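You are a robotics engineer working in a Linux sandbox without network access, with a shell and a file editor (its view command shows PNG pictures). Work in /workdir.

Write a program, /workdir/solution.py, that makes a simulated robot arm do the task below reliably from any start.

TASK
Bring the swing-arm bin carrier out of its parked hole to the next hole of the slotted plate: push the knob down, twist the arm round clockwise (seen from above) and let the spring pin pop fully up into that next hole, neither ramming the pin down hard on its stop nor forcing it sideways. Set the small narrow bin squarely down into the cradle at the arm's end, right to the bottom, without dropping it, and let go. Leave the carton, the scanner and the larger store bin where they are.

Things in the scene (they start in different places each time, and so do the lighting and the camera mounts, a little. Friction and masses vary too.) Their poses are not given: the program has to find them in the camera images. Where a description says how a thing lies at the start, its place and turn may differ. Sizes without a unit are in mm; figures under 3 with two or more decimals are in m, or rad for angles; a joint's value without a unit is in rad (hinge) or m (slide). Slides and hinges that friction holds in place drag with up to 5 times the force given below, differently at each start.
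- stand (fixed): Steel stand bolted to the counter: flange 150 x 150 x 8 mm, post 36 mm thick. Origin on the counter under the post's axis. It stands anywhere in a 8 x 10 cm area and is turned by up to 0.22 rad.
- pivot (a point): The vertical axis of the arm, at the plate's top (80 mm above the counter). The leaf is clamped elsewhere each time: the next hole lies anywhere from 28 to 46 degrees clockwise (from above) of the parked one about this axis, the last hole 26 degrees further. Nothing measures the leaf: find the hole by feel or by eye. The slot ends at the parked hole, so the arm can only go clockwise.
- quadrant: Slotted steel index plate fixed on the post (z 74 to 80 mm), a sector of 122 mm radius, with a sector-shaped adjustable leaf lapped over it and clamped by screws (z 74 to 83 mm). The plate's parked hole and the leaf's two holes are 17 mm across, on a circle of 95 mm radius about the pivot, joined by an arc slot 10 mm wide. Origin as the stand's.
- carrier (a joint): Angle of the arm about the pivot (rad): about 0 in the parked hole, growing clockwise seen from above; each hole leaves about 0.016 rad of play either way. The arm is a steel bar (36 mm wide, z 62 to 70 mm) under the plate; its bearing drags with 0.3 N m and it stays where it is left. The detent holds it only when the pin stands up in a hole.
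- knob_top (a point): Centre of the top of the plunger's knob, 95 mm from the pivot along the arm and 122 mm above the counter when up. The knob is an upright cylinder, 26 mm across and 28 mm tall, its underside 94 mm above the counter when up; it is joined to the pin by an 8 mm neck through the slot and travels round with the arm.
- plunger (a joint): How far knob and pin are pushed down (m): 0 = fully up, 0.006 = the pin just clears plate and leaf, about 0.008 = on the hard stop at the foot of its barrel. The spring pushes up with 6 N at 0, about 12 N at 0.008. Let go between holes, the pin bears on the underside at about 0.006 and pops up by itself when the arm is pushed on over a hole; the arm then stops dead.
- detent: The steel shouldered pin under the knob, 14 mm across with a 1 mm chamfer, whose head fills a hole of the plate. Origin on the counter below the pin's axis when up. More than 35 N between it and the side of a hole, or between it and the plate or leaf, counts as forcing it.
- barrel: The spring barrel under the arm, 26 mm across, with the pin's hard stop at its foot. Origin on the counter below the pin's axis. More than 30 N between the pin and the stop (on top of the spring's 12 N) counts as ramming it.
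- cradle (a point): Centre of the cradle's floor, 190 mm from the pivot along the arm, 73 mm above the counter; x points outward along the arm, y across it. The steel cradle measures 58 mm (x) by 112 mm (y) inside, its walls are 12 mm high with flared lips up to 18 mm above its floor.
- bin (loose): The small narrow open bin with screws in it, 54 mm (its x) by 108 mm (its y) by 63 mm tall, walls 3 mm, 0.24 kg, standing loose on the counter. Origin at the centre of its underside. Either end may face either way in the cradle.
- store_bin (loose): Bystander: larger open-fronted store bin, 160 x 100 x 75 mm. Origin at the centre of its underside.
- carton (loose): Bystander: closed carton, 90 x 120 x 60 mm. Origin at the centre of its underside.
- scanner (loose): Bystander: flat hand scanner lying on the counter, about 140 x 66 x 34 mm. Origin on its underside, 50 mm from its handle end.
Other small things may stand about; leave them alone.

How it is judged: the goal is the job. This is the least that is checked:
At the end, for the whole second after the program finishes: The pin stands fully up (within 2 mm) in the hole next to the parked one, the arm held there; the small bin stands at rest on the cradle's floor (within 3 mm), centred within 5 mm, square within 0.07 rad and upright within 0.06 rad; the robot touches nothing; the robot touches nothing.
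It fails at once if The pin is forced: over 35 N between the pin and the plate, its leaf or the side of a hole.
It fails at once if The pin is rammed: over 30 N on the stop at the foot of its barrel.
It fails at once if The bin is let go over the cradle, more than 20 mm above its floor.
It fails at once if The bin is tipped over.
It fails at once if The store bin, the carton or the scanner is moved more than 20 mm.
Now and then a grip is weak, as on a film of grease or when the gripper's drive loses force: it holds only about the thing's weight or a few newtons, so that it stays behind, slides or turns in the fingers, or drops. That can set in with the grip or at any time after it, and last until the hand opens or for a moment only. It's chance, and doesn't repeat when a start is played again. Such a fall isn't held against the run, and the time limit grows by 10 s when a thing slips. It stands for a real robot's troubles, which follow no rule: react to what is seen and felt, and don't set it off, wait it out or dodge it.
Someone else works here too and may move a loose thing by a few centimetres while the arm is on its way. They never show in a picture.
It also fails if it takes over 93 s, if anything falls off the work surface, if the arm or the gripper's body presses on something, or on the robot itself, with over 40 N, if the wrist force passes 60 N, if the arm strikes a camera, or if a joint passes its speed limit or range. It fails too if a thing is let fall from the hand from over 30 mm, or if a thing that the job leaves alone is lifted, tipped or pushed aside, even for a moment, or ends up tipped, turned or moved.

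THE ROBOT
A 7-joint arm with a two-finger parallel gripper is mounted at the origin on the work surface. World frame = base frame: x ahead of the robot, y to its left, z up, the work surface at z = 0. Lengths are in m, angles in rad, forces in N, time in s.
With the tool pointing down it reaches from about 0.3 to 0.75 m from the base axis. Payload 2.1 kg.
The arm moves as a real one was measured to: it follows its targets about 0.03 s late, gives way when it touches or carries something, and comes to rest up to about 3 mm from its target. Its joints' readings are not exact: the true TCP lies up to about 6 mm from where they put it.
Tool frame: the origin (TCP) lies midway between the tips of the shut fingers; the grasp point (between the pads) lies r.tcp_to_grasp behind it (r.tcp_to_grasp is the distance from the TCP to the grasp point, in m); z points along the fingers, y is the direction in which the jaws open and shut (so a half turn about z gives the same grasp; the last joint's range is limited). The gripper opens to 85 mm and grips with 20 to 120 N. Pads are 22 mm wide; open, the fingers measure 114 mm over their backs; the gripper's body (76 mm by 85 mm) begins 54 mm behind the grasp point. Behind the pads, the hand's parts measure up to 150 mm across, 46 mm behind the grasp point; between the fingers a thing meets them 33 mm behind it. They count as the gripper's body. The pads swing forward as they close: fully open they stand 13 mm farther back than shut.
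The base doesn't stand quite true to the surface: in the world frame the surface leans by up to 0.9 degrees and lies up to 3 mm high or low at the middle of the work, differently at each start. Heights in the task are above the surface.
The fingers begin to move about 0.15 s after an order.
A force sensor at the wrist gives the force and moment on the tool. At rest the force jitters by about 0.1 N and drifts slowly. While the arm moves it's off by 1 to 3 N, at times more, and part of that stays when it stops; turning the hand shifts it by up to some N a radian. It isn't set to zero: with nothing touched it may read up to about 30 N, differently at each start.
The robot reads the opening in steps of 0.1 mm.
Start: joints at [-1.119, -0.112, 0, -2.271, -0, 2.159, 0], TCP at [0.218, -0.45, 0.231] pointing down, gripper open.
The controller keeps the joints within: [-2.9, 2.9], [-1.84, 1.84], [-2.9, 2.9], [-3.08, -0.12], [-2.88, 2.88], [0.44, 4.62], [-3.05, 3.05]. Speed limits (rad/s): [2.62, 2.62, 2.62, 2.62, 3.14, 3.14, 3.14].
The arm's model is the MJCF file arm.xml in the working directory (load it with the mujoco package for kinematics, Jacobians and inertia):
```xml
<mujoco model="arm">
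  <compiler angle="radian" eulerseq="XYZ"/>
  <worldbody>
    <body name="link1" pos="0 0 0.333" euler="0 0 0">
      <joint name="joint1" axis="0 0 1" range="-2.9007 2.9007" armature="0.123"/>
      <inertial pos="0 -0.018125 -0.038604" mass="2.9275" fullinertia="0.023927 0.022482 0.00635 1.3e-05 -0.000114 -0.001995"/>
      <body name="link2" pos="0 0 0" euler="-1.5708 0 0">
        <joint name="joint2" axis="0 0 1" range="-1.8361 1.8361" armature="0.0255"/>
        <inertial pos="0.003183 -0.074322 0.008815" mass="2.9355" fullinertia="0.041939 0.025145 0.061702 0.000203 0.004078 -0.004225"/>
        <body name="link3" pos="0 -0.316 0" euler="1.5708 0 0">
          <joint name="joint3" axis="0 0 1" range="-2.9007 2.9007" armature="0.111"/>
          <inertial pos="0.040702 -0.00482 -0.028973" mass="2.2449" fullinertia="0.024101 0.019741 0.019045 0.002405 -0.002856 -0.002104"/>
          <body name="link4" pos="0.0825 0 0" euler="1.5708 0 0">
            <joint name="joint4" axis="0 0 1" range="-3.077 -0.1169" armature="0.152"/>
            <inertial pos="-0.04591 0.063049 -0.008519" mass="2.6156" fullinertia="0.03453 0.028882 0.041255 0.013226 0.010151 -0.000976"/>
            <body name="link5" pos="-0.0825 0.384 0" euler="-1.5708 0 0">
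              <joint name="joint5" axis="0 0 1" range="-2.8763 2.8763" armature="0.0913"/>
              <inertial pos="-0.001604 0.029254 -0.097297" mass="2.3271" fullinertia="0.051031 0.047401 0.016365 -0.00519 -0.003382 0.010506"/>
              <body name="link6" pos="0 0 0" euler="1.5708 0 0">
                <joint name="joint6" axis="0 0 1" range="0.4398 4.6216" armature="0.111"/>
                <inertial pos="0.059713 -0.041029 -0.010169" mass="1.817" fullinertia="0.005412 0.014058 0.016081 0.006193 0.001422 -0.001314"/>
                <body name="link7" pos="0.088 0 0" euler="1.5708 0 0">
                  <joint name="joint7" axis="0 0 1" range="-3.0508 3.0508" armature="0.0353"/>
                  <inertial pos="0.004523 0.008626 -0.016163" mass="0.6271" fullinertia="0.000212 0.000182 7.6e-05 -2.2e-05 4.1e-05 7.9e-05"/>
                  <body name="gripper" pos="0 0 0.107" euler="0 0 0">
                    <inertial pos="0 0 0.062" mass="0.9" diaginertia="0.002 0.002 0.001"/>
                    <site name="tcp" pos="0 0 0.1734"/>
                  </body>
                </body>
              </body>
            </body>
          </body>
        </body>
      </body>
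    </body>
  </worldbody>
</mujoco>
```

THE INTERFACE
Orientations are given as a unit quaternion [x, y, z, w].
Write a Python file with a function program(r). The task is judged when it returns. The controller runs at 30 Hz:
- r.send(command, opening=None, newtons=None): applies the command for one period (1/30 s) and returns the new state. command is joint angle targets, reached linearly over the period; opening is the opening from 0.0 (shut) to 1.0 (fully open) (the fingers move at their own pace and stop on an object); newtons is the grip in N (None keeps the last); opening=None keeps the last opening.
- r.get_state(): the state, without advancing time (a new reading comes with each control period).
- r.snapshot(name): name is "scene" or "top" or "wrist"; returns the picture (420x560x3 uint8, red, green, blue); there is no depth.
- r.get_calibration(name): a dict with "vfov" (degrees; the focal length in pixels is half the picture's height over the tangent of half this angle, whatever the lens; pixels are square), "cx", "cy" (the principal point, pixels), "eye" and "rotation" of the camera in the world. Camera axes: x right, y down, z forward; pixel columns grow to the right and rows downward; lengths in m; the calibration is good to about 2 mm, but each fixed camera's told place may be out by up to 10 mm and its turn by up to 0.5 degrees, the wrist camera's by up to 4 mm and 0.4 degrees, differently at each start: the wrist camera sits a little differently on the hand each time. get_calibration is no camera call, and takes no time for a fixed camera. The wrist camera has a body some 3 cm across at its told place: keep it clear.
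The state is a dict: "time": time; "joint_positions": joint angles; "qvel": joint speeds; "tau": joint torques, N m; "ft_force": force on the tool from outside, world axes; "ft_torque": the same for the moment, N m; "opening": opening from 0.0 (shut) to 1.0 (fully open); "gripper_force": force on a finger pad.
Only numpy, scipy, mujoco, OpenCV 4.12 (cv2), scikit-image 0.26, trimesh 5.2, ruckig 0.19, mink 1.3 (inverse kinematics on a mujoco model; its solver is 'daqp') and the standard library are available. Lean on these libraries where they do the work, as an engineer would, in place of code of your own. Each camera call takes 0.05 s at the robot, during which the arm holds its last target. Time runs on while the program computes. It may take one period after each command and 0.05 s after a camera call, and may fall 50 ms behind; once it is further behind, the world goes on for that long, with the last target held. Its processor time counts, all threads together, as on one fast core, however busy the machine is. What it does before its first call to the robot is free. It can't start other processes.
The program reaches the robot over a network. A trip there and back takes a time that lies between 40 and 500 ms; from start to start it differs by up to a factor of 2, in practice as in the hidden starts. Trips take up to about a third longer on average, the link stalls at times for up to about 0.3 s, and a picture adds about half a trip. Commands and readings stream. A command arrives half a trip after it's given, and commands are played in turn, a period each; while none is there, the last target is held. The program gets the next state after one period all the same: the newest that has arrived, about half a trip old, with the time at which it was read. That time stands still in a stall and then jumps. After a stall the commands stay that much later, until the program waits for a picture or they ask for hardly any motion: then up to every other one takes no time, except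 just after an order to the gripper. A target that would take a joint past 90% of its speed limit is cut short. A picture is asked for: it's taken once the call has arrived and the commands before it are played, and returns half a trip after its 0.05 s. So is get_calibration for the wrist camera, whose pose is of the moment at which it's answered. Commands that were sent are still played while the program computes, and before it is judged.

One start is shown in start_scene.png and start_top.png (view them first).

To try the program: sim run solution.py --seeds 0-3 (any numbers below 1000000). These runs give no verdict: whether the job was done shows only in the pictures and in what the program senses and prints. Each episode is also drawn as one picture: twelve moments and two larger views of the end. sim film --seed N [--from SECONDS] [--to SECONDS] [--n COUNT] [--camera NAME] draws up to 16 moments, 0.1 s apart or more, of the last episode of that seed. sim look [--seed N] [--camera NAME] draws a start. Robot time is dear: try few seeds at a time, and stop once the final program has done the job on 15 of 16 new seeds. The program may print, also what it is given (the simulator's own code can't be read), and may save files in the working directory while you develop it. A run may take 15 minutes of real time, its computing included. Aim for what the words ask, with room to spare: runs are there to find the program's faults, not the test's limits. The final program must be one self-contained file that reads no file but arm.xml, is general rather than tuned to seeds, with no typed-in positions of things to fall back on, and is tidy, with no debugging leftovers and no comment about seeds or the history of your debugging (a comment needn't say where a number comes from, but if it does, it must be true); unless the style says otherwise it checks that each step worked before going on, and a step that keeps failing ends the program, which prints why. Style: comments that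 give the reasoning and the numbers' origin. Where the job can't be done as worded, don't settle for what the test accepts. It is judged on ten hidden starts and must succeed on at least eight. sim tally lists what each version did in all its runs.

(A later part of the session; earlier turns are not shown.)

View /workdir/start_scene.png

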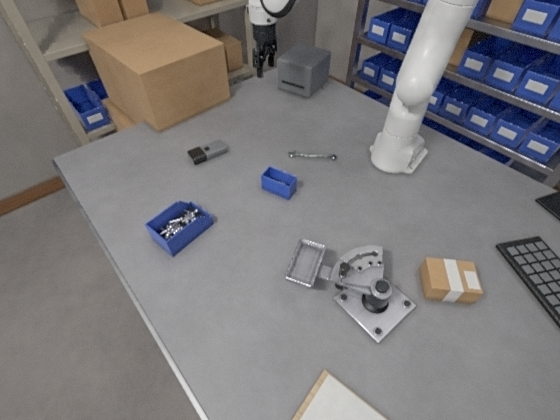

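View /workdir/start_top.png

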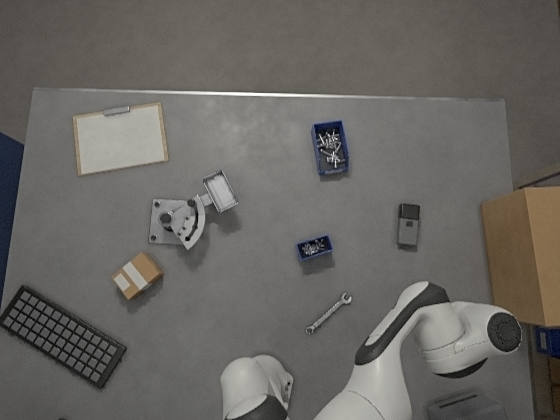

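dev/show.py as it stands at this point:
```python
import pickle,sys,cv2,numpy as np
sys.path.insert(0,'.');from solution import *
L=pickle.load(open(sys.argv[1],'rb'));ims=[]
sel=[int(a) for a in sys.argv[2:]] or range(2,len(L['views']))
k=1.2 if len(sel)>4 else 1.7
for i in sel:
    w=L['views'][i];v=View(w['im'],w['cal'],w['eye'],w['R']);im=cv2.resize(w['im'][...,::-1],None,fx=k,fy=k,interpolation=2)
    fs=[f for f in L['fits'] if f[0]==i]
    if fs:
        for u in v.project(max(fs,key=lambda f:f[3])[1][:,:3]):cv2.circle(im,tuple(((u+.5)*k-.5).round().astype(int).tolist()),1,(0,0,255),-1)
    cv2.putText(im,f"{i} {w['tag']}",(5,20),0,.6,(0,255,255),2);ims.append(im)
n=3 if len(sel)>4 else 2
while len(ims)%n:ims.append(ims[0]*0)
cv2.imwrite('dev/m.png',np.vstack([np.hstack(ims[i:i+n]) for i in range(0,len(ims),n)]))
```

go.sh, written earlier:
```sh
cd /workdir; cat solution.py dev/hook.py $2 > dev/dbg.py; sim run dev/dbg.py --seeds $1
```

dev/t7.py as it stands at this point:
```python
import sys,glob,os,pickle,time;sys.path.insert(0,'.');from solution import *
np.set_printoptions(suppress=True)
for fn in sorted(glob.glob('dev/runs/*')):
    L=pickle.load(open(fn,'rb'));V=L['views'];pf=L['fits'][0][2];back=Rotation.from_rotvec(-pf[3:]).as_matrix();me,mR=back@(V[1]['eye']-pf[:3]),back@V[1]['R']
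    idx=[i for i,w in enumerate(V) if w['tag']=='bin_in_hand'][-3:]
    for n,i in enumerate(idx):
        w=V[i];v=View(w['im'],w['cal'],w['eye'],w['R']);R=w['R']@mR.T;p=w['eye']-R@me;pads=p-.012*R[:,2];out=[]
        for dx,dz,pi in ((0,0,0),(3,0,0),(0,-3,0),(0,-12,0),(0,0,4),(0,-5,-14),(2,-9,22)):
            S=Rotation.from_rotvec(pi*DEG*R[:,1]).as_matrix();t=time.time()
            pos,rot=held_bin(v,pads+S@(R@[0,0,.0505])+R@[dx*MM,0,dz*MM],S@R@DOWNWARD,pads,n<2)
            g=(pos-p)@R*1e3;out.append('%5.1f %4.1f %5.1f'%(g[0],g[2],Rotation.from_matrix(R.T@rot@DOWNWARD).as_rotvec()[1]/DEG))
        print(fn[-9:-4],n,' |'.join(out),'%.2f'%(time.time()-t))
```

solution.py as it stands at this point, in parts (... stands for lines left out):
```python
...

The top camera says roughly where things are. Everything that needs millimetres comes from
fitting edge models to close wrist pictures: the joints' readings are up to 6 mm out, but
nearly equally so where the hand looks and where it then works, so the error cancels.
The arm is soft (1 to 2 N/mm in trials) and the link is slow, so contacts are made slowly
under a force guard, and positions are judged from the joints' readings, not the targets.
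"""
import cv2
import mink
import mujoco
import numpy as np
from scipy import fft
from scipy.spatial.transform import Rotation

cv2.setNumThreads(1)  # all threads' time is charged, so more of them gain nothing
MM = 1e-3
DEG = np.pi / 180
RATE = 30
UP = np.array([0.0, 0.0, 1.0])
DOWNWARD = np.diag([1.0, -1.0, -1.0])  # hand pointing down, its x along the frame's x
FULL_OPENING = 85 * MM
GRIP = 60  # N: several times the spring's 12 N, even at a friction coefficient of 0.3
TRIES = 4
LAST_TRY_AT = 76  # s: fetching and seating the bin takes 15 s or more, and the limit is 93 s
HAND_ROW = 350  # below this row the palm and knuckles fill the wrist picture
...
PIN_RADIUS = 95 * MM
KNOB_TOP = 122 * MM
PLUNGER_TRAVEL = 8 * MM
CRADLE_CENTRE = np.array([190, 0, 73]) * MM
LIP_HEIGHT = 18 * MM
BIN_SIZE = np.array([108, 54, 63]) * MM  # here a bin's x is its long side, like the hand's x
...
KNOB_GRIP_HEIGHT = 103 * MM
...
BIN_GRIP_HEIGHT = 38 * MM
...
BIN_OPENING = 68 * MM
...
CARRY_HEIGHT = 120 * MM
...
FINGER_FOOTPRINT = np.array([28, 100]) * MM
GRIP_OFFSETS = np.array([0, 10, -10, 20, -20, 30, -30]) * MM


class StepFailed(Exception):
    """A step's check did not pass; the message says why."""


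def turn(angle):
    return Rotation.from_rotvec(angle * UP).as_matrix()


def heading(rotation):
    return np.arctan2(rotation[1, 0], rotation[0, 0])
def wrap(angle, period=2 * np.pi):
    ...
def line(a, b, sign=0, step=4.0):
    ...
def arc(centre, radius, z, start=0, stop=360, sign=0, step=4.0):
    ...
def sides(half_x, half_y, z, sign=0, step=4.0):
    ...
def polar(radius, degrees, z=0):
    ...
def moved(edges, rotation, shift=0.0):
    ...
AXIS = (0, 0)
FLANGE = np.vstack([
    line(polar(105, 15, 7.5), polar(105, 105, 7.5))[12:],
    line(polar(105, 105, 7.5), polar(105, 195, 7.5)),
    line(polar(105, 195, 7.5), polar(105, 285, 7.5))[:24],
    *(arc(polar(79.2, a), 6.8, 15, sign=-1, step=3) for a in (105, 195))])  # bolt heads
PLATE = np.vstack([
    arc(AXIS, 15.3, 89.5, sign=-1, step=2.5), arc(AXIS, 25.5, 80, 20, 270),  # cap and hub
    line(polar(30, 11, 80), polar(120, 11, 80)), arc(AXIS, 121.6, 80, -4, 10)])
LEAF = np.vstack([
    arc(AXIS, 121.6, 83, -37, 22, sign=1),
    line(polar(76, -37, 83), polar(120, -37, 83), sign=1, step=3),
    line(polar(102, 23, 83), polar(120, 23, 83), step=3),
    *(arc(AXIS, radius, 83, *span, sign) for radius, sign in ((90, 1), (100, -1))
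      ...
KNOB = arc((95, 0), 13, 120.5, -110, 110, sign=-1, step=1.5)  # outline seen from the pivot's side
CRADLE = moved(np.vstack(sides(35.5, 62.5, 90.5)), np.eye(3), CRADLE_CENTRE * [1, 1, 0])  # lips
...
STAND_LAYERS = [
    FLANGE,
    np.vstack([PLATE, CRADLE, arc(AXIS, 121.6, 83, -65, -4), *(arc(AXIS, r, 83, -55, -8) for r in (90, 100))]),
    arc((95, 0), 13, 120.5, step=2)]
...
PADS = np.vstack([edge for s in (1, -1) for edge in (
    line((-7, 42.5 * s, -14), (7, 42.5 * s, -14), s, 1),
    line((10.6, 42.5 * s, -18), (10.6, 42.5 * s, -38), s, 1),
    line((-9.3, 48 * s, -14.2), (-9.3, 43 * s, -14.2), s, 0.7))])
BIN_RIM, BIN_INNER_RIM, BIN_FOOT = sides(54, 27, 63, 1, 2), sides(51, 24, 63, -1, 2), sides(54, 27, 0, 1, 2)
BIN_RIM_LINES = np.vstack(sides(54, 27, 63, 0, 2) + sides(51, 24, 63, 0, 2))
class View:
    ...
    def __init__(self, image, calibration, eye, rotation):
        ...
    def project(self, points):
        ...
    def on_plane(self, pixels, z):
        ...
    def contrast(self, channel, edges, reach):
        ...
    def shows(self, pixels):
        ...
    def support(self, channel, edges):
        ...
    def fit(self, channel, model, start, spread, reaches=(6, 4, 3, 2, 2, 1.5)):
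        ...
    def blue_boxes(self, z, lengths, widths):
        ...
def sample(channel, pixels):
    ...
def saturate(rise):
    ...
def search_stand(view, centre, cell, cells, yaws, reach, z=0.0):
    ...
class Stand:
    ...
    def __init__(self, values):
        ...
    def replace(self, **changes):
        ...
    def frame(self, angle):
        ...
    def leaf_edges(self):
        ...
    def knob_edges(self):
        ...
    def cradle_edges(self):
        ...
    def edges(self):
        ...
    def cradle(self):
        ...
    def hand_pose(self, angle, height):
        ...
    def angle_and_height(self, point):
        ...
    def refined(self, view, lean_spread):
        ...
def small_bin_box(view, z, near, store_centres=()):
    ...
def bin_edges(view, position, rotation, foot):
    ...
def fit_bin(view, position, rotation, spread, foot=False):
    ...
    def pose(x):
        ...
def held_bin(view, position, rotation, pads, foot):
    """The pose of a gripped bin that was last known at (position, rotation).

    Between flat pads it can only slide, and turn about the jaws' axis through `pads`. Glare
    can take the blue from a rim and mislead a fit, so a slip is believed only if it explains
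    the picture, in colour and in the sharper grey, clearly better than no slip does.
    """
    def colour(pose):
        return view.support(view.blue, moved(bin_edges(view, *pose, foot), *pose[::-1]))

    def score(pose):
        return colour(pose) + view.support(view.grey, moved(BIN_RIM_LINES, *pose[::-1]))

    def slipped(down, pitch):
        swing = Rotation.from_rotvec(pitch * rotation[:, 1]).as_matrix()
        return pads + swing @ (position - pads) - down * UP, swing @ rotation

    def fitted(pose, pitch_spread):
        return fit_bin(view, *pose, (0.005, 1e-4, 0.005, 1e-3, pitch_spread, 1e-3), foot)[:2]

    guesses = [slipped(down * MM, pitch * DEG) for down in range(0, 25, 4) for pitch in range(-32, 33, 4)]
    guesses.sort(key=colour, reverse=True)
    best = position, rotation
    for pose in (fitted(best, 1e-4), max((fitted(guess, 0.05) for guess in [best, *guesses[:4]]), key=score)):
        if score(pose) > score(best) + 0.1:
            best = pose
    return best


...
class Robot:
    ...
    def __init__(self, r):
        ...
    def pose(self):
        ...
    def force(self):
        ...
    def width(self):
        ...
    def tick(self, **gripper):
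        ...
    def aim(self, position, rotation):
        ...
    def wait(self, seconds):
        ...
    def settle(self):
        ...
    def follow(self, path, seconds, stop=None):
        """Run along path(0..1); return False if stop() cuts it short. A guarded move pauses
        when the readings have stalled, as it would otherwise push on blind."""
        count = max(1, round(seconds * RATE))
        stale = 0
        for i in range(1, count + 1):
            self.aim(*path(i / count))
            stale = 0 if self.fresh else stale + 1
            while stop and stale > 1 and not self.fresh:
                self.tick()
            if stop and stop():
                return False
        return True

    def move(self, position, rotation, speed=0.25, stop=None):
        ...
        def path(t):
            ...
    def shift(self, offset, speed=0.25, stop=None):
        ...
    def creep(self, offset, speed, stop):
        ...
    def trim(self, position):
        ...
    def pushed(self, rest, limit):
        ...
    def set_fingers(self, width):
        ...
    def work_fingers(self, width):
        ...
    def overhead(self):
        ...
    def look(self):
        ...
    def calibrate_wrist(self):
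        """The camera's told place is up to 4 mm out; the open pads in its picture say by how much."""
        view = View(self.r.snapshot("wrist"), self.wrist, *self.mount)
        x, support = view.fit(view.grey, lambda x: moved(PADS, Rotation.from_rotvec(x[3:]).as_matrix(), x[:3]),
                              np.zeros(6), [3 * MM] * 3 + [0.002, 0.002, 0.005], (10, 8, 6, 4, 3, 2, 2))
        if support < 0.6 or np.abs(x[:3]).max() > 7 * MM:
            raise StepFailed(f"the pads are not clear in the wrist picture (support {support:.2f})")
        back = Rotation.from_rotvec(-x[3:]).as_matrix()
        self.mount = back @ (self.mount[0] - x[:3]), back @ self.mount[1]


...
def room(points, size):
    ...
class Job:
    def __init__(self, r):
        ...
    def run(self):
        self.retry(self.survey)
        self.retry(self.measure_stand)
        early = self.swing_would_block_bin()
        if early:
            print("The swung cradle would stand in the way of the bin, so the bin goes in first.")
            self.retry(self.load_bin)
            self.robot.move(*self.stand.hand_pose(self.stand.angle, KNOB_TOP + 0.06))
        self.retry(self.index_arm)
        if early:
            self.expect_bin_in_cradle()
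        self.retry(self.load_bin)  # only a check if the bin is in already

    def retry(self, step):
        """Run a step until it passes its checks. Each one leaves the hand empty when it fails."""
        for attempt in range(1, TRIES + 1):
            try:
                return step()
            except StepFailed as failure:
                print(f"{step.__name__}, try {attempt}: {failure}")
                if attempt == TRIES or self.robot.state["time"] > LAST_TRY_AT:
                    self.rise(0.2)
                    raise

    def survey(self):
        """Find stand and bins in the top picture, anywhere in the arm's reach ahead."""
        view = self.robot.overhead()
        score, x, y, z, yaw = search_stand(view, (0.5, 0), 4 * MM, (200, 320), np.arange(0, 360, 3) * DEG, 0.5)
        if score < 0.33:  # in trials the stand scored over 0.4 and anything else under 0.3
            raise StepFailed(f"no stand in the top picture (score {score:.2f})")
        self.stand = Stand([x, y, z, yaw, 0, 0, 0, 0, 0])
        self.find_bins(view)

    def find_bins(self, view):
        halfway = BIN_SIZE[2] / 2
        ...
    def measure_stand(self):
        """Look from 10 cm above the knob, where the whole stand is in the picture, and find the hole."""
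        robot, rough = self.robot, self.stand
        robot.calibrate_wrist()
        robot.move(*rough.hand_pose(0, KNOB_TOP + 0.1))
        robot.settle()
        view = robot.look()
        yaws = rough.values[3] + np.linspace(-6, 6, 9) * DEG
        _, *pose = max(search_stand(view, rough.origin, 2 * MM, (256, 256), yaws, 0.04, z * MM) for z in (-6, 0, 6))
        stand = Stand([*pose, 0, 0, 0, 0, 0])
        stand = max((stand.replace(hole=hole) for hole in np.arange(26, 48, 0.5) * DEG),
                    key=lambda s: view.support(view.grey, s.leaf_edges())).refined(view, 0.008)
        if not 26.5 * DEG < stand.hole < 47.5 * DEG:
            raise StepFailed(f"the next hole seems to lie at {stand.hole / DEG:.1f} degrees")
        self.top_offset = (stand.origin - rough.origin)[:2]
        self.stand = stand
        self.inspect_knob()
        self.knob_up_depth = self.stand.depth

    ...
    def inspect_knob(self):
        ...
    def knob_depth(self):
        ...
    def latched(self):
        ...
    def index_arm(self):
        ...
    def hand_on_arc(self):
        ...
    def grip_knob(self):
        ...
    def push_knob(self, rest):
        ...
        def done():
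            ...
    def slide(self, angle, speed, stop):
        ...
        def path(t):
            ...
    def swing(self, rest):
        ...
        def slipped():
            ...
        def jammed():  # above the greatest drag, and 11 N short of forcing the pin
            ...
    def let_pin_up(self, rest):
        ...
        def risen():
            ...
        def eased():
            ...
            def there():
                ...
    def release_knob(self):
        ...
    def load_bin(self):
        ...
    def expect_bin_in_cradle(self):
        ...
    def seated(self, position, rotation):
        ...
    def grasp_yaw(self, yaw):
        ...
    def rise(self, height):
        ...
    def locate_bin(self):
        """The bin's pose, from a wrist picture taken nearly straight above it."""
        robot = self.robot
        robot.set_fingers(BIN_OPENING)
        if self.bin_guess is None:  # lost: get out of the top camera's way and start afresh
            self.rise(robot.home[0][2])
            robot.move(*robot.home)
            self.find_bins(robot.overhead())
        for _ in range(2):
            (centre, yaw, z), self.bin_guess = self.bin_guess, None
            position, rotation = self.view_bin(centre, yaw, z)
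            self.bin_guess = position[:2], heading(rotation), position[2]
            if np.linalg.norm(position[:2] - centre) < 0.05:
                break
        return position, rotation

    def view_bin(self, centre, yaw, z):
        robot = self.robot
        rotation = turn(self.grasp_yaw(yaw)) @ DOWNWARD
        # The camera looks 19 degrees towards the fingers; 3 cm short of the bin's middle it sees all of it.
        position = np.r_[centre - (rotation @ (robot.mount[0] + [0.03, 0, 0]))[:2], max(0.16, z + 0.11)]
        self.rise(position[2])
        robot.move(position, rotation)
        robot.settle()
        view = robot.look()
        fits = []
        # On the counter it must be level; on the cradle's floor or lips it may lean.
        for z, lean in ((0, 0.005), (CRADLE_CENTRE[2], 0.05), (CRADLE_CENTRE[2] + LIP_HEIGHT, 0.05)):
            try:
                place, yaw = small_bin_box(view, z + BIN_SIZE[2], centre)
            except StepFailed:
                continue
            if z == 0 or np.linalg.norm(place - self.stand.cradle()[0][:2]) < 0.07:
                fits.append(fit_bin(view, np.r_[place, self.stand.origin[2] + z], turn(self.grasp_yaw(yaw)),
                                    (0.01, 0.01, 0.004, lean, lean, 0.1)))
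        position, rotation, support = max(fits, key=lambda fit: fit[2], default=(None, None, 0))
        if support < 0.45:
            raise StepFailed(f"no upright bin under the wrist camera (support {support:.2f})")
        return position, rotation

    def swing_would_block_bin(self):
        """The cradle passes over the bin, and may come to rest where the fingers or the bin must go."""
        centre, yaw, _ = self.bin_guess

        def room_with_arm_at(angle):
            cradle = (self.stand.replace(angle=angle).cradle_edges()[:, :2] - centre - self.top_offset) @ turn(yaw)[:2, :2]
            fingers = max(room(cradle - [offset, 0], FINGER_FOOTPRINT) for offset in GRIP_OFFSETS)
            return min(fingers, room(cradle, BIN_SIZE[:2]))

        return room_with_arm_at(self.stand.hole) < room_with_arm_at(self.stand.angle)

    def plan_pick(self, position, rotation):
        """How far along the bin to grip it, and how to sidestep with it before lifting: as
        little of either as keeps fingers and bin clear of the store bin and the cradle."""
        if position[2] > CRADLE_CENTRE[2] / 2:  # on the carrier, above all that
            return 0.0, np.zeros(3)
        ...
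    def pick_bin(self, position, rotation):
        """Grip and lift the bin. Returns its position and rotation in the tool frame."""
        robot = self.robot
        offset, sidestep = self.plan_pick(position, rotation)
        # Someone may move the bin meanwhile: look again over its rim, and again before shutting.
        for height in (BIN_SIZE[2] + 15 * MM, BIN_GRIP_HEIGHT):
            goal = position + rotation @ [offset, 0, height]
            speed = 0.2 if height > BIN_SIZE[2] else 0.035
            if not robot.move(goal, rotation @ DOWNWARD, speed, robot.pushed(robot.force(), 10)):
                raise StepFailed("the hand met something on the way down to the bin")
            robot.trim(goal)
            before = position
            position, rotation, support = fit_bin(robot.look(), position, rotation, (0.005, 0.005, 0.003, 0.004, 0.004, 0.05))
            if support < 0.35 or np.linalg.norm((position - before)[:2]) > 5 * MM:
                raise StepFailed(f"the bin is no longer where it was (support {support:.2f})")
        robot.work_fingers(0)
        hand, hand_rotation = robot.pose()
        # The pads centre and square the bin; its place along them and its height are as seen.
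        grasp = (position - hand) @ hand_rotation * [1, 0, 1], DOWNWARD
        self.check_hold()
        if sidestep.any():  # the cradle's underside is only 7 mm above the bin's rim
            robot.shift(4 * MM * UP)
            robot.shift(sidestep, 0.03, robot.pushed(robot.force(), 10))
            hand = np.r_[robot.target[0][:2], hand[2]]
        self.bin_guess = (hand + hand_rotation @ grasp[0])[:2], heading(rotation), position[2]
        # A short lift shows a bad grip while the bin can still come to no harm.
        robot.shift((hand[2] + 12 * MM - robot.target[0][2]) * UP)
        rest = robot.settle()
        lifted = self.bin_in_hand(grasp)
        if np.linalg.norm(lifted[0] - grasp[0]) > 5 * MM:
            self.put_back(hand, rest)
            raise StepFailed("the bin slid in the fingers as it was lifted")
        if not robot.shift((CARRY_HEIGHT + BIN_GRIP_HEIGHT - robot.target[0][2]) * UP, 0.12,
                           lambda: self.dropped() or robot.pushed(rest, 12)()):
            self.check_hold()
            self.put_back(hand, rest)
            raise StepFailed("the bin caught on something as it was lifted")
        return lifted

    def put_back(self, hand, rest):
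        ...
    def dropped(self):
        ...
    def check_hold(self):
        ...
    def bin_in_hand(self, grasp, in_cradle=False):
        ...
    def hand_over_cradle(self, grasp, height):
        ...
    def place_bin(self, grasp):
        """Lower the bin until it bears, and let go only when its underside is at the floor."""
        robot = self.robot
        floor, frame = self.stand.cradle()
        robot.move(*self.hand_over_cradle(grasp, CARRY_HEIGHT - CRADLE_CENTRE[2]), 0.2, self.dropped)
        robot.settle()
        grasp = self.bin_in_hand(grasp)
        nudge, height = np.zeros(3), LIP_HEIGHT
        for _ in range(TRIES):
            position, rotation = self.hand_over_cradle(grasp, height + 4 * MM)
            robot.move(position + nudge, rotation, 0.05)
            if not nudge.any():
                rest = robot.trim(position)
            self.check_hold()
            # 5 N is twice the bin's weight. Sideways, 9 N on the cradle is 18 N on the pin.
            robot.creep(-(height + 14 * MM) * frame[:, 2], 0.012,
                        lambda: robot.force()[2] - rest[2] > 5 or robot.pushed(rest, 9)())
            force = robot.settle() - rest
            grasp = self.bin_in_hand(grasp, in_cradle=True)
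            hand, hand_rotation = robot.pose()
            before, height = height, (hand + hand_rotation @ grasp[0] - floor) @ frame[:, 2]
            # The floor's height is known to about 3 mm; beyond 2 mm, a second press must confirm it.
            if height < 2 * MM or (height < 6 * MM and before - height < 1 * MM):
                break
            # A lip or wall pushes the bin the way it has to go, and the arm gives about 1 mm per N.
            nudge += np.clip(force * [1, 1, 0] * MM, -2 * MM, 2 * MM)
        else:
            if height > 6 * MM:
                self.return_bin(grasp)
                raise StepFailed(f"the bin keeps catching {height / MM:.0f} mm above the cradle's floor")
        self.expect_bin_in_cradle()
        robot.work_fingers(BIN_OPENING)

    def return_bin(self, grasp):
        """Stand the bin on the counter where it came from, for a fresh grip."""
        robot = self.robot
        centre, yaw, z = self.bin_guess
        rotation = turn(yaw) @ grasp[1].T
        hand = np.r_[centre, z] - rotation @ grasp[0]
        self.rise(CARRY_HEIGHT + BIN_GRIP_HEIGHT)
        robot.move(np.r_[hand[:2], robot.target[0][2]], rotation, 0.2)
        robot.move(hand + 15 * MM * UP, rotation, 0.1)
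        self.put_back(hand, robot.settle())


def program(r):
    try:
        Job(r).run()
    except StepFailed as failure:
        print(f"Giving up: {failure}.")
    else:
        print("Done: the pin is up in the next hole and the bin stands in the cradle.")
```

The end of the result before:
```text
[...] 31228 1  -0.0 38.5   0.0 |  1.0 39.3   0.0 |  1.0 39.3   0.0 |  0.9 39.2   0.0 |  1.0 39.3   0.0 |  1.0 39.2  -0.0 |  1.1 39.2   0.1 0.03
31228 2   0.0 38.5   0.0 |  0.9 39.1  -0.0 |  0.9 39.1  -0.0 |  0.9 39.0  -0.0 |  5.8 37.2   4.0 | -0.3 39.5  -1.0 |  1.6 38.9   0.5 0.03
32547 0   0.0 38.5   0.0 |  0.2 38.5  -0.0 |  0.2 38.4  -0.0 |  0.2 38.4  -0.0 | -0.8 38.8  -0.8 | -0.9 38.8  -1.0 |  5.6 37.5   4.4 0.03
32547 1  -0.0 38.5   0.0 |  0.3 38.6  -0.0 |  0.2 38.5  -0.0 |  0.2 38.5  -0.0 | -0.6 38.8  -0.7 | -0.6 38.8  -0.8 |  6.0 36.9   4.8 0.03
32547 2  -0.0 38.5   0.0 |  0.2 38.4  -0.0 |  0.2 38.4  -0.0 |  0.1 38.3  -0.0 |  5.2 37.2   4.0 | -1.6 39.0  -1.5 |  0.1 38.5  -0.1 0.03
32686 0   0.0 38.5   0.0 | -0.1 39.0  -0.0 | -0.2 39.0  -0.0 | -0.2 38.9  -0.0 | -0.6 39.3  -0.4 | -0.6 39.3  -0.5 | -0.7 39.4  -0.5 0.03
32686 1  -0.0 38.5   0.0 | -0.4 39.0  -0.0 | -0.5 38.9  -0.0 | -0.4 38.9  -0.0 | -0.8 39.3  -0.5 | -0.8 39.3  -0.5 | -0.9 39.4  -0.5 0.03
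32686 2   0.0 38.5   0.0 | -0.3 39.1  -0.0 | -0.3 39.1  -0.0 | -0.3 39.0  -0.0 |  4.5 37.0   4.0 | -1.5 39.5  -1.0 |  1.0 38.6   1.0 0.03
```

```bash
cd /workdir && python - <<'E'
s=open('solution.py').read()
a=s.index('    guesses = [slipped');b=s.index('    best = position, rotation')
s=s[:a]+'''    guesses = [max((slipped(down * MM, pitch * DEG) for down in range(0, 25, 3)), key=colour)
               for pitch in range(-35, 36, 5)]
'''+s[b:]
s=s.replace("[best, *guesses[:4]]","[best, *guesses]")
open('solution.py','w').write(s)
E
python dev/t7.py | cut -c1-8,95-
cat > dev/f_hole.py <<'E'
_sw=Job.swing;_n=[0]
def swing(s,rest):
    _n[0]+=1
    if _n[0]==1: s.stand=s.stand.replace(hole=s.stand.hole+2.0*DEG)
    return _sw(s,rest)
Job.swing=swing
_hc=Job.hand_over_cradle
def hoc(s,g,h):
    p,R=_hc(s,g,h);return p+s.stand.cradle()[1]@[.004,.005,0],R
Job.hand_over_cradle=hoc
E
cat > dev/f_slip.py <<'E'
_t2=Robot.tick;_c={}
def tk(s,**k):
    t=_tag[0];_c[t]=_c.get(t,0)+1
    if t=='swing' and _c[t]==45:k=dict(opening=.33)
    if t=='place_bin' and _c[t]==22:k=dict(opening=.7)
    if t=='place_bin' and _c[t]==30:k=dict(opening=0)
    _t2(s,**k)
Robot.tick=tk
E
sh dev/go.sh 22 dev/f_hole.py | grep -v " fit "; sh dev/go.sh 21 dev/f_slip.py | grep -v " fit "
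```

```text
27317 0 .1 | -0.7 39.7  -0.2 | -0.7 39.7  -0.1 0.07
27317 1 .4 | -1.0 39.7  -0.3 | -0.9 39.7  -0.3 0.08
27317 2 .6 | -1.9 39.5  -1.2 | -1.6 39.4  -0.9 0.08
27596 0 .1 | -0.1 39.0  -0.1 | -0.2 39.1  -0.2 0.08
27596 1 .0 | -0.1 39.1  -0.0 | -0.1 39.1   0.0 0.09
27596 2 .0 |  0.0 38.8   0.2 |  0.6 38.6   0.6 0.08
28068 0 .1 |  0.2 39.3  -0.1 |  0.2 39.3  -0.1 0.09
28068 1 .1 |  0.4 39.4   0.1 |  0.3 39.4  -0.1 0.08
28068 2 .0 |  0.7 39.2   0.1 |  0.9 39.1   0.2 0.08
28397 0 .7 | -0.8 38.5  -0.8 | -0.8 38.5  -0.8 0.08
28397 1 .2 | -1.3 38.4  -1.3 | -1.0 38.3  -1.0 0.08
28397 2 .0 | -0.8 38.2  -0.6 |  0.9 37.9   0.7 0.08
28549 0 .2 | -0.3 38.8  -0.2 | -0.4 38.9  -0.3 0.08
28549 1 .3 | -0.3 38.9  -0.3 | -0.4 38.9  -0.4 0.08
28549 2 .0 | -1.6 39.2  -1.3 |  0.3 38.7   0.3 0.08
28588 0 .6 | -0.8 38.7  -0.7 | -0.7 38.6  -0.5 0.08
28588 1 .5 | -0.8 38.6  -0.4 | -0.7 38.5  -0.3 0.08
28588 2 .0 | -0.9 38.6  -0.6 |  0.3 38.1   0.4 0.08
29128 0 .1 | -0.5 38.9   0.2 | -0.7 39.1  -0.0 0.08
29128 1 .3 | -0.6 39.1   0.3 | -0.7 39.2   0.2 0.08
29128 2 .0 | -1.6 39.4  -0.4 | -0.0 38.7   0.8 0.08
29676 0 .5 |  0.6 39.2   0.4 |  0.7 39.1   0.5 0.08
29676 1 .5 |  0.7 39.3   0.5 |  0.6 39.3   0.4 0.09
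29676 2 .0 | -0.2 39.3  -0.2 |  0.8 39.2   0.5 0.09
29775 0 .8 | -1.1 38.5  -0.8 | -1.0 38.5  -0.7 0.09
29775 1 .6 | -0.7 42.6  -0.4 | -0.8 42.7  -0.6 0.09
29775 2 .0 | -1.4 42.7  -0.9 |  0.2 42.2   0.4 0.08
30244 0 .2 | -0.1 39.5   0.3 | -0.2 39.6   0.2 0.09
30244 1 .1 | -0.6 39.7   0.0 | -0.5 39.7   0.1 0.09
30244 2 .0 | -1.8 39.7  -1.2 | -1.7 39.7  -1.1 0.08
31228 0 .1 |  1.0 39.1   0.0 |  0.9 39.1  -0.0 0.08
31228 1 .1 |  1.0 39.2  -0.0 |  0.9 39.3  -0.0 0.08
31228 2 .0 |  0.3 39.3  -0.5 |  0.9 39.2  -0.1 0.08
32547 0 .9 | -0.9 38.9  -1.0 | -0.8 38.8  -0.8 0.09
32547 1 .7 | -0.7 38.8  -0.8 | -0.7 38.9  -0.8 0.08
32547 2 .0 | -1.2 38.8  -1.1 |  0.0 38.5  -0.1 0.08
32686 0 .4 | -0.7 39.3  -0.5 | -0.6 39.4  -0.5 0.08
32686 1 .6 | -0.9 39.4  -0.6 | -0.9 39.4  -0.6 0.08
32686 2 .0 | -2.0 39.8  -1.4 | -0.7 39.3  -0.3 0.08
seed 22: ran (73.59 s, 1.39 s of it while the program computed)
  peaks (forces smoothed over 0.04 s; joint_speed as a share of its limit): {'wrist_N': 17.38, 'joint_speed': 0.54}
  printed:
      0.0-  0.0 survey 
       stand [586.4 176.5  -4.1] [-55.93  -0.54   0.52  37.16   0.85] 1.5 q 0.83
       stand [586.3 176.6  -3.3] [-55.75  -0.57   0.53  37.21   0.94] 1.0 q 0.79
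      4.2-  6.4 inspect_knob 
      0.0-  6.4 measure_stand 
       stand [586.3 176.5  -3.2] [-55.65  -0.61   0.54  37.32   1.05] 1.1 q 0.79
      6.4-  7.2 inspect_knob 
      7.2-  9.3 grip_knob left 60.4 h 103.0
      9.3- 11.7 push_knob left 60.3 h 94.6 Fz 16.4 maxz 16.4 maxxy 2.9
     11.7- 15.7 swing left -0.1 h 94.0 Fz 16.7 maxz 18.8 maxxy 3.6
     15.7- 22.3 let_pin_up left 3.8 h 99.5 Fz 7.3 maxz 16.7 maxxy 5.2
     22.3- 23.8 release_knob 
       stand [586.  177.3  -2.9] [-55.49  -0.61   0.52  37.31  36.74] 0.8 q 0.77
     23.8- 24.8 inspect_knob 
     24.8- 28.5 locate_bin 
     28.5- 28.5 seated [203.2  34.4 -72.5][ 0.5 -0.6 26.7]
     28.5- 28.5 plan_pick (np.float64(0.0), array([0., 0., 0.]))
     34.2- 34.5 bin_in_hand grasp [-0.3 -0.  38.8] pitch 0.0 rel [202.3  34.5 -63.3]
     28.5- 35.5 pick_bin 
     37.0- 37.3 bin_in_hand grasp [-0.3 -0.  38.8] pitch 0.0 rel [ 3.8  4.2 45.4]
     40.4- 40.7 bin_in_hand grasp [-0.3 -0.  38.8] pitch 0.0 rel [ 3.4  1.8 13.7]
     41.6- 41.9 bin_in_hand grasp [-0.3 -0.  38.8] pitch -0.0 rel [ 2.1  2.  15.8]
     43.3- 43.6 bin_in_hand grasp [-0.3 -0.  38.8] pitch -0.0 rel [ 2.1  0.6 11.8]
     44.4- 44.7 bin_in_hand grasp [-0.3 -0.  38.8] pitch -0.0 rel [ 2.1  0.3 13.8]
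     35.5- 49.3 place_bin 
    load_bin, try 1: the bin keeps catching 14 mm above the cradle's floor
     49.3- 51.5 locate_bin 
     51.5- 51.5 seated [203.   33.6 -72.7][ 0.5 -0.5 26.9]
     51.5- 51.5 plan_pick (np.float64(0.0), array([0., 0., 0.]))
     57.1- 57.4 bin_in_hand grasp [-0.2  0.  38.1] pitch 0.0 rel [202.1  33.6 -63.3]
     51.5- 58.4 pick_bin 
     60.1- 60.3 bin_in_hand grasp [-0.2  0.  38.1] pitch -0.0 rel [ 3.8  4.3 45.4]
     63.4- 63.7 bin_in_hand grasp [-0.2  0.  38.1] pitch 0.0 rel [ 3.3  1.7 14.3]
     64.5- 64.8 bin_in_hand grasp [-0.2  0.  38.1] pitch -0.0 rel [ 2.3  2.  16.4]
     66.3- 66.6 bin_in_hand grasp [-0.2  0.  38.1] pitch -0.0 rel [ 2.2  0.7 12.6]
     68.9- 69.2 bin_in_hand grasp [-0.2  0.  38.1] pitch -0.0 rel [1.6 0.2 0.6]
     58.4- 69.9 place_bin 
     69.9- 72.1 locate_bin 
     72.1- 72.1 seated [ 2.3 -2.2  2.9][ 0.2  2.3 -0.5]
    Done: the pin is up in the next hole and the bin stands in the cradle.
    dev/runs/28588.pkl
seed 22 drawn, picture: /workdir/pics/film_51_22.png
1 run
seed 21: ran (59.45 s, 0.38 s of it while the program computed)
  peaks (forces smoothed over 0.04 s; joint_speed as a share of its limit): {'wrist_N': 27.88, 'joint_speed': 0.63}
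  printed:
      0.0-  0.0 survey 
       stand [604.3 207.5  -2. ] [-70.08  -0.99   0.63  39.87   0.7 ] 1.0 q 0.82
       stand [603.6 207.8  -1.7] [-69.89  -1.01   0.65  39.95   0.76] 0.6 q 0.78
      4.3-  6.0 inspect_knob 
      0.0-  6.0 measure_stand 
       stand [603.6 207.8  -1.8] [-69.87  -1.03   0.66  39.95   0.8 ] 0.6 q 0.77
      6.0-  6.7 inspect_knob 
      6.7-  8.7 grip_knob left 64.9 h 102.8
      8.7- 11.3 push_knob left 64.8 h 94.2 Fz 16.7 maxz 16.9 maxxy 3.7
     11.3- 13.1 swing left 35.0 h 93.6 Fz 4.1 maxz 18.4 maxxy 4.1
     13.1- 14.7 release_knob 
    index_arm, try 1: the knob slid in the fingers during the swing
       stand [603.5 208.2  -1.4] [-69.76  -1.04   0.67  39.94  18.41] 6.7 q 0.78
     14.7- 15.8 inspect_knob 
     15.8- 17.9 grip_knob left 35.5 h 97.3
     17.9- 20.0 push_knob left 35.4 h 94.8 Fz 16.7 maxz 16.9 maxxy 4.1
     20.0- 22.6 swing left -0.1 h 94.7 Fz 18.3 maxz 18.9 maxxy 4.5
     22.6- 24.5 let_pin_up left -0.1 h 100.1 Fz 6.5 maxz 18.4 maxxy 2.6
     24.5- 26.0 release_knob 
       stand [603.4 208.4  -1.7] [-69.59  -1.04   0.67  40.14  39.67] 0.7 q 0.74
     26.0- 27.1 inspect_knob 
     27.1- 30.5 locate_bin 
     30.5- 30.5 seated [342.4  72.1 -76. ][ 1.2 -0.4 10.3]
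     30.5- 30.5 plan_pick (np.float64(0.0), array([0., 0., 0.]))
     36.1- 36.4 bin_in_hand grasp [-0.4 -0.  38.4] pitch 0.0 rel [341.9  71.7 -67.4]
     30.5- 37.4 pick_bin 
     39.5- 40.8 bin_in_hand 
     37.4- 40.8 place_bin 
    load_bin, try 1: the bin is not in the fingers, which stand 0 mm apart
     40.8- 44.7 locate_bin 
     44.7- 44.7 seated [146.8   2.2 -83.6][ 1.2 -0.4 12.7]
     44.7- 44.7 plan_pick (np.float64(0.0), array([0., 0., 0.]))
     44.7- 47.1 pick_bin 
    load_bin, try 2: the hand met something on the way down to the bin
     47.1- 49.5 locate_bin 
     49.5- 49.5 seated [146.3   3.8 -84.1][ 1.2 -0.4 12.2]
     49.5- 49.5 plan_pick (np.float64(0.0), array([0., 0., 0.]))
     49.5- 52.3 pick_bin 
    load_bin, try 3: the hand met something on the way down to the bin
     52.3- 54.6 locate_bin 
     54.6- 54.6 seated [145.8   5.4 -84.1][ 1.2 -0.4 11.7]
     54.6- 54.6 plan_pick (np.float64(0.0), array([0., 0., 0.]))
     54.6- 57.0 pick_bin 
    load_bin, try 4: the hand met something on the way down to the bin
    Giving up: the hand met something on the way down to the bin.
    dev/runs/32547.pkl
seed 21 drawn, picture: /workdir/pics/film_52_21.png
1 run
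```

```bash
cd /workdir && python dev/show.py dev/runs/32547.pkl 6 11 12 13
```

View /workdir/dev/m.png

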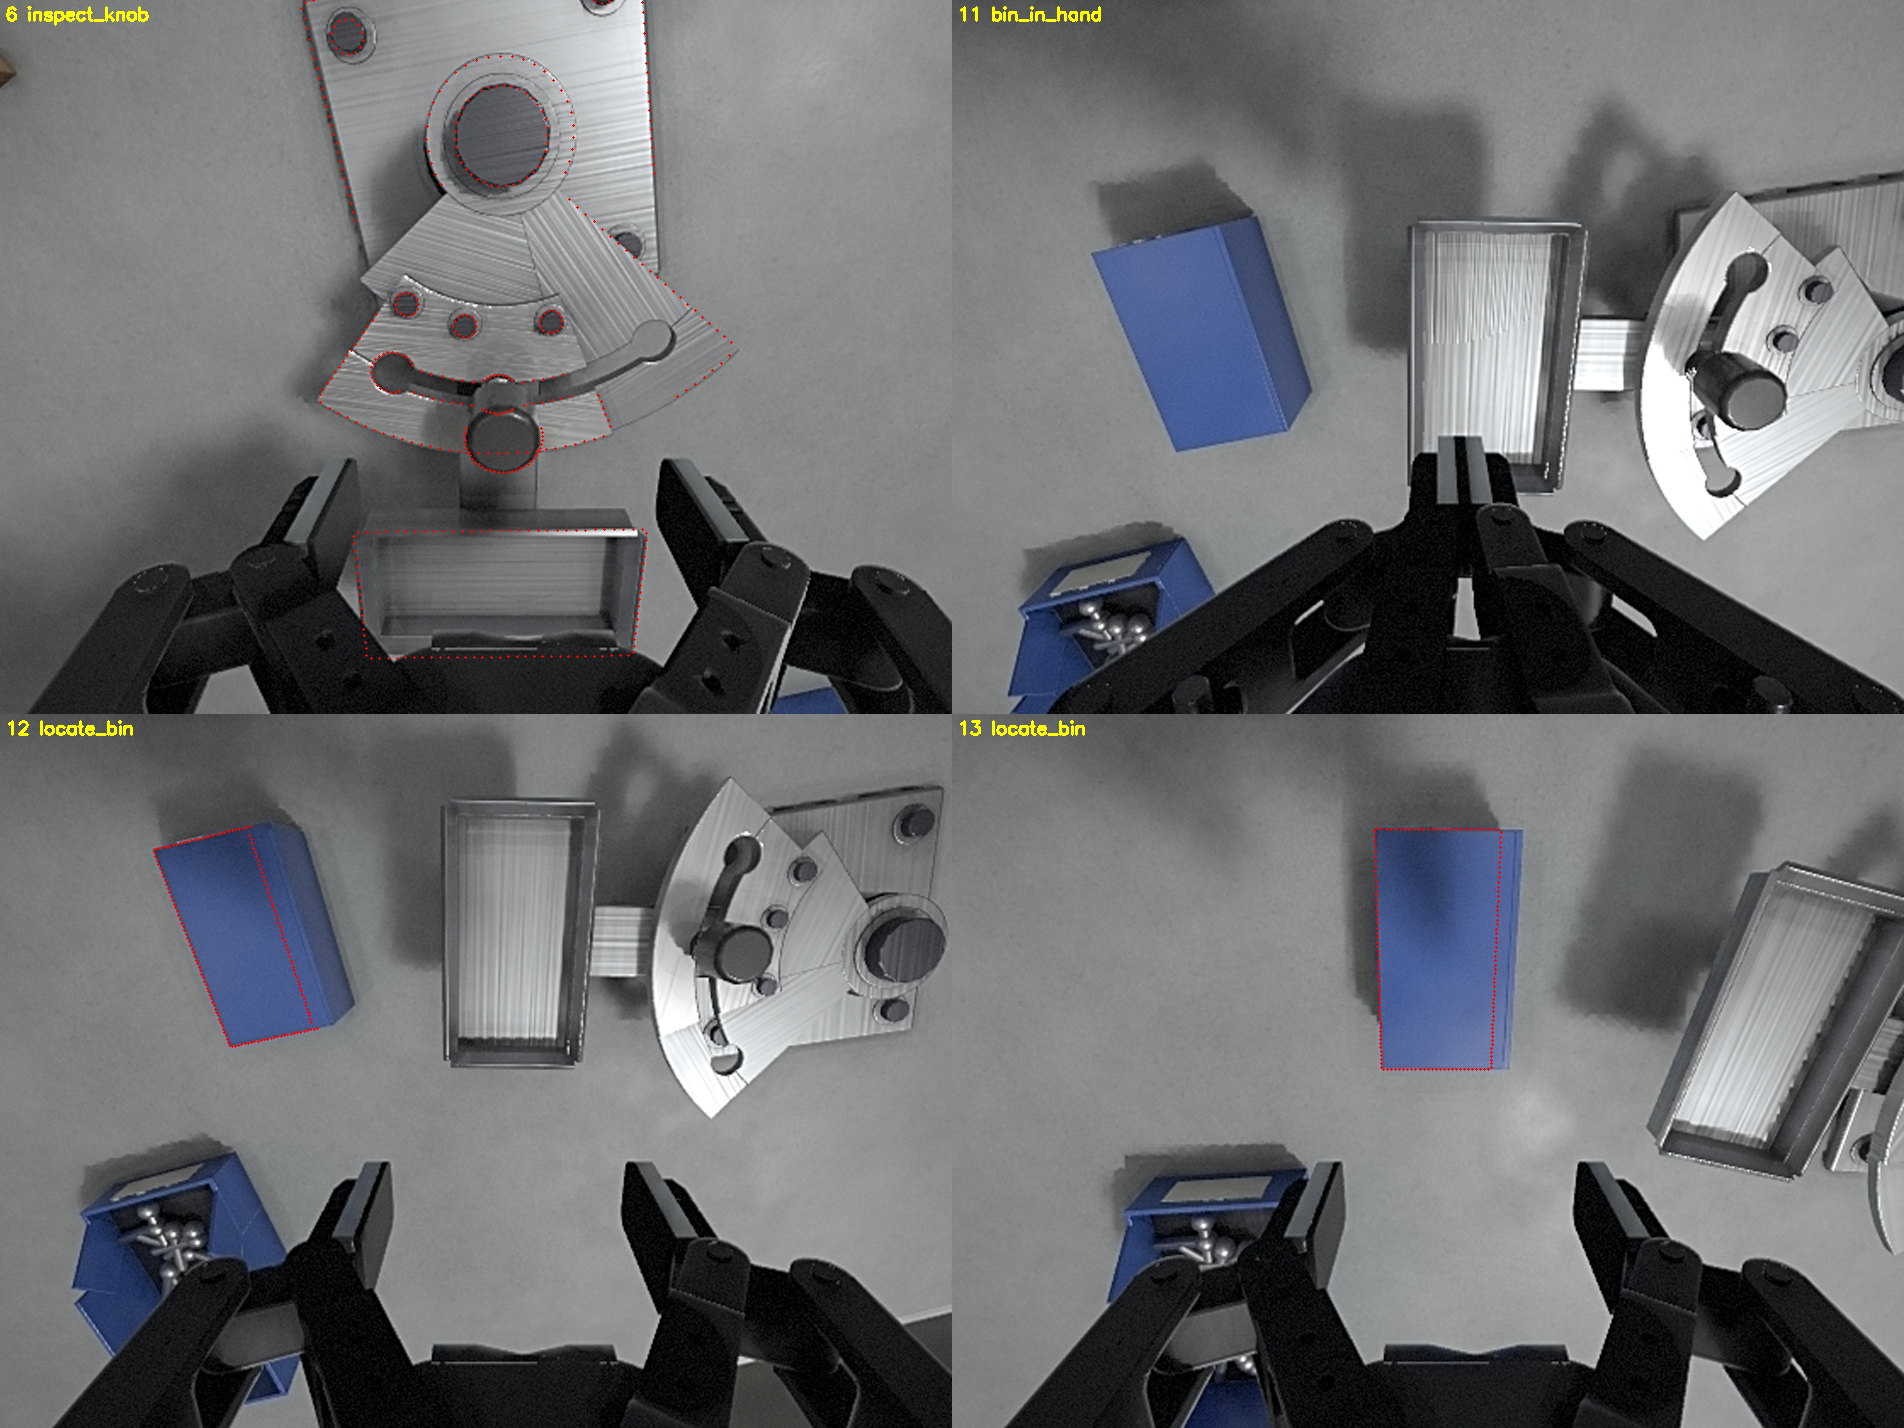

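```bash
cd /workdir && python - <<'E'
s=open('solution.py').read()
def rep(a,b):
    global s
    assert s.count(a)==1,a
    s=s.replace(a,b)
rep('import cv2\n','import contextlib\n\nimport cv2\n')
rep('''TRIES = 4
''','''REACH = 0.74  # just inside the 0.75 m that the arm reaches with the hand pointing down
TRIES = 4
''')
rep('''def turn(angle):''','''class BinTipped(Exception):
    """The bin lies on its side, which no retry mends."""


def turn(angle):''')
rep("    except StepFailed as failure:\n        print(f\"Giving up","    except (StepFailed, BinTipped) as failure:\n        print(f\"Giving up")
rep('''the open pads in its picture say by how much."""''','''the open pads in its picture say by how much.
        Returns False if they can't be made out against what lies behind them."""''')
rep('''            raise StepFailed(f"the pads are not clear in the wrist picture (support {support:.2f})")
''','''            return False
''')
rep('''back @ self.mount[1]
''','''back @ self.mount[1]
        return True
''')
rep('''        robot.calibrate_wrist()
        robot.move(*rough.hand_pose(0, KNOB_TOP + 0.1))
        robot.settle()
''','''        calibrated = robot.calibrate_wrist()
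        robot.move(*rough.hand_pose(0, KNOB_TOP + 0.1))
        robot.settle()
        if not (calibrated or robot.calibrate_wrist()):
            raise StepFailed("the pads are not clear in the wrist picture")
''')
rep('''        self.find_bins(view)

    def find_bins(self, view):
        halfway''','''        with contextlib.suppress(StepFailed):  # the arm may hide the bin from here, but not from the stand
            self.find_bins(view)

    def find_bins(self, view=None):
        view = view or self.robot.overhead()
        halfway''')
rep("self.find_bins(robot.overhead())","self.find_bins()")
rep('''        early = self.swing''','''        if self.bin_guess is None:
            self.retry(self.find_bins)
        early = self.swing''')
rep('''        return room_with_arm_at(self.stand.hole) < room_with_arm_at(self.stand.angle)
''','''        parked_in_reach = np.hypot(*self.stand.cradle()[0][:2]) < REACH
        return parked_in_reach and room_with_arm_at(self.stand.hole) < room_with_arm_at(self.stand.angle)
''')
rep('''        self.rise(position[2])
''','''        position[:2] *= min(1, REACH / np.hypot(*position[:2]))
        self.rise(position[2])
''')
rep('''            raise StepFailed(f"no upright bin under the wrist camera (support {support:.2f})")
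''','''            raise StepFailed(f"no upright bin under the wrist camera (support {support:.2f})")
        # From straight above, an upright bin's mouth shows screws and a dark floor, not blue.
        mouth = moved(line((-30, 0, 63), (30, 0, 63)), rotation, position)[:, :3]
        if (np.linalg.norm(position[:2] - centre) < 0.05
                and np.median(sample(view.saturation, view.project(mouth)[None])) > 0.25):
            raise BinTipped("the bin has tipped over")
''')
rep("speed = 0.2 if height > BIN_SIZE[2] else 0.035","speed = 0.2 if height > BIN_SIZE[2] else 0.03")
rep('''        robot.move(*self.hand_over_cradle(grasp, CARRY_HEIGHT - CRADLE_CENTRE[2]), 0.2, self.dropped)
''','''        # Unhurried, so that a bin that does slip out has a fair chance to land on its feet.
        robot.move(*self.hand_over_cradle(grasp, CARRY_HEIGHT - CRADLE_CENTRE[2]), 0.13, self.dropped)
''')
rep('''        for _ in range(TRIES):
            position, rotation = self.hand_over''','''        # First 5 N, twice the bin's weight; then enough to slide it down a flared lip.
        for press in (5, 10, 10, 12, 12, 12):
            position, rotation = self.hand_over''')
rep('''            # 5 N is twice the bin's weight. Sideways, 9 N on the cradle is 18 N on the pin.
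            robot.creep(-(height + 14 * MM) * frame[:, 2], 0.012,
                        lambda: robot.force()[2] - rest[2] > 5 or robot.pushed(rest, 9)())
''','''
            def bears():  # sideways, 8 N on the cradle is 16 N on the pin
                force = robot.force() - rest
                return force[2] > press or np.hypot(*force[:2]) > 8

            robot.creep(-(height + 16 * MM) * frame[:, 2], 0.012, bears)
''')
rep('"""Stand the bin on the counter where it came from, for a fresh grip."""','"""Stand the bin where it came from, for a fresh grip."""')
open('solution.py','w').write(s)
E
cat > dev/t8.py <<'E'
import sys,glob,pickle;sys.path.insert(0,'.');from solution import *
for fn in sorted(glob.glob('dev/runs/*')):
    L=pickle.load(open(fn,'rb'));o=[]
    for i,w in enumerate(L['views']):
        fs=[f for f in L['fits'] if f[0]==i]
        if w['tag']=='locate_bin' and fs:
            v=View(w['im'],w['cal'],w['eye'],w['R']);E=max(fs,key=lambda f:f[3])[1][:,:3];c=E.mean(0);d=np.linalg.svd(E-c)[2][0]
            o.append(round(float(np.median(sample(v.saturation,v.project(c+np.outer(np.linspace(-.03,.03,15),d))[None]))),2))
    print(fn,o)
E
python dev/t8.py
sed -i '1,6d' dev/f_hole.py; cat dev/f_hole.py | head -3
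sed -i "/'swing'/d; s/==22:k=dict(opening=.7)/==30:k=dict(opening=.7)/; s/==30:k=dict(opening=0)/==40:k=dict(opening=0)/" dev/f_slip.py
sh dev/go.sh 22 dev/f_hole.py | grep -v " fit " | tail -16; sh dev/go.sh 21 dev/f_slip.py | grep -v " fit " | tail -22
```

```text
dev/runs/27317.pkl [0.06, 0.1]
dev/runs/27596.pkl [0.05, 0.05]
dev/runs/28068.pkl [0.08, 0.09]
dev/runs/28397.pkl [0.06, 0.07]
dev/runs/28549.pkl [0.08, 0.09]
dev/runs/28588.pkl [0.06, 0.05, 0.08]
dev/runs/29128.pkl [0.08, 0.07]
dev/runs/29676.pkl [0.07, 0.08]
dev/runs/29775.pkl [0.05, 0.06]
dev/runs/30244.pkl [0.07, 0.09]
dev/runs/31228.pkl [0.07, 0.08]
dev/runs/32547.pkl [0.05, 0.37, 0.39, 0.39, 0.39]
dev/runs/32686.pkl [0.12, 0.1]
_hc=Job.hand_over_cradle
def hoc(s,g,h):
    p,R=_hc(s,g,h);return p+s.stand.cradle()[1]@[.004,.005,0],R
     23.8- 23.8 seated [203.1  35.5 -72.3][ 0.5 -0.6 26.9]
     23.8- 23.8 plan_pick (np.float64(0.0), array([0., 0., 0.]))
     29.5- 29.7 bin_in_hand grasp [-0.7 -0.  38.3] pitch 0.0 rel [202.5  35.5 -63.2]
     23.8- 30.8 pick_bin 
     32.7- 33.0 bin_in_hand grasp [-0.7 -0.  38.3] pitch 0.0 rel [ 3.6  4.4 45.3]
     36.1- 36.5 bin_in_hand grasp [-0.7 -0.  38.3] pitch 0.0 rel [ 3.2  1.7 13.7]
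     38.1- 38.4 bin_in_hand grasp [-0.7 -0.  38.3] pitch 0.0 rel [ 1.5  1.  11.7]
     39.2- 39.5 bin_in_hand grasp [-0.7 -0.  38.3] pitch 0.0 rel [ 0.9  0.8 13.5]
     42.3- 42.6 bin_in_hand grasp [-0.7 -0.  38.3] pitch 0.0 rel [ 0.7  0.6 -0.2]
     30.8- 43.4 place_bin 
     43.4- 45.5 locate_bin 
     45.5- 45.5 seated [ 1.  -0.1  1.2][ 0.6  0.6 -0.3]
    Done: the pin is up in the next hole and the bin stands in the cradle.
    dev/runs/28588.pkl
seed 22 drawn, picture: /workdir/pics/film_53_22.png
1 run
       stand [603.6 207.8  -1.7] [-69.83  -1.03   0.66  40.     0.83] 0.6 q 0.78
      5.9-  6.7 inspect_knob 
      6.7-  8.8 grip_knob left 64.9 h 102.6
      8.8- 11.4 push_knob left 64.8 h 94.0 Fz 16.8 maxz 16.9 maxxy 3.5
     11.4- 15.5 swing left -0.1 h 93.9 Fz 18.5 maxz 18.9 maxxy 3.5
     15.5- 17.2 let_pin_up left -0.1 h 99.3 Fz 7.8 maxz 18.3 maxxy 1.6
     17.2- 18.7 release_knob 
       stand [603.4 208.3  -1.8] [-69.72  -1.04   0.66  40.04  39.56] 0.7 q 0.75
     18.7- 19.7 inspect_knob 
     19.7- 23.2 locate_bin 
     23.2- 23.2 seated [342.4  72.3 -75.8][ 1.1 -0.4 10.3]
     23.2- 23.2 plan_pick (np.float64(0.0), array([0., 0., 0.]))
     29.1- 29.4 bin_in_hand grasp [-0.3 -0.  38.4] pitch 0.0 rel [341.9  71.9 -67.3]
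     23.2- 30.4 pick_bin 
     32.9- 34.2 bin_in_hand 
     30.4- 34.2 place_bin 
    load_bin, try 1: the bin is not in the fingers, which stand 0 mm apart
     34.2- 38.3 locate_bin 
    Giving up: the bin has tipped over.
    dev/runs/32547.pkl
seed 21 drawn, picture: /workdir/pics/film_54_21.png
1 run
```

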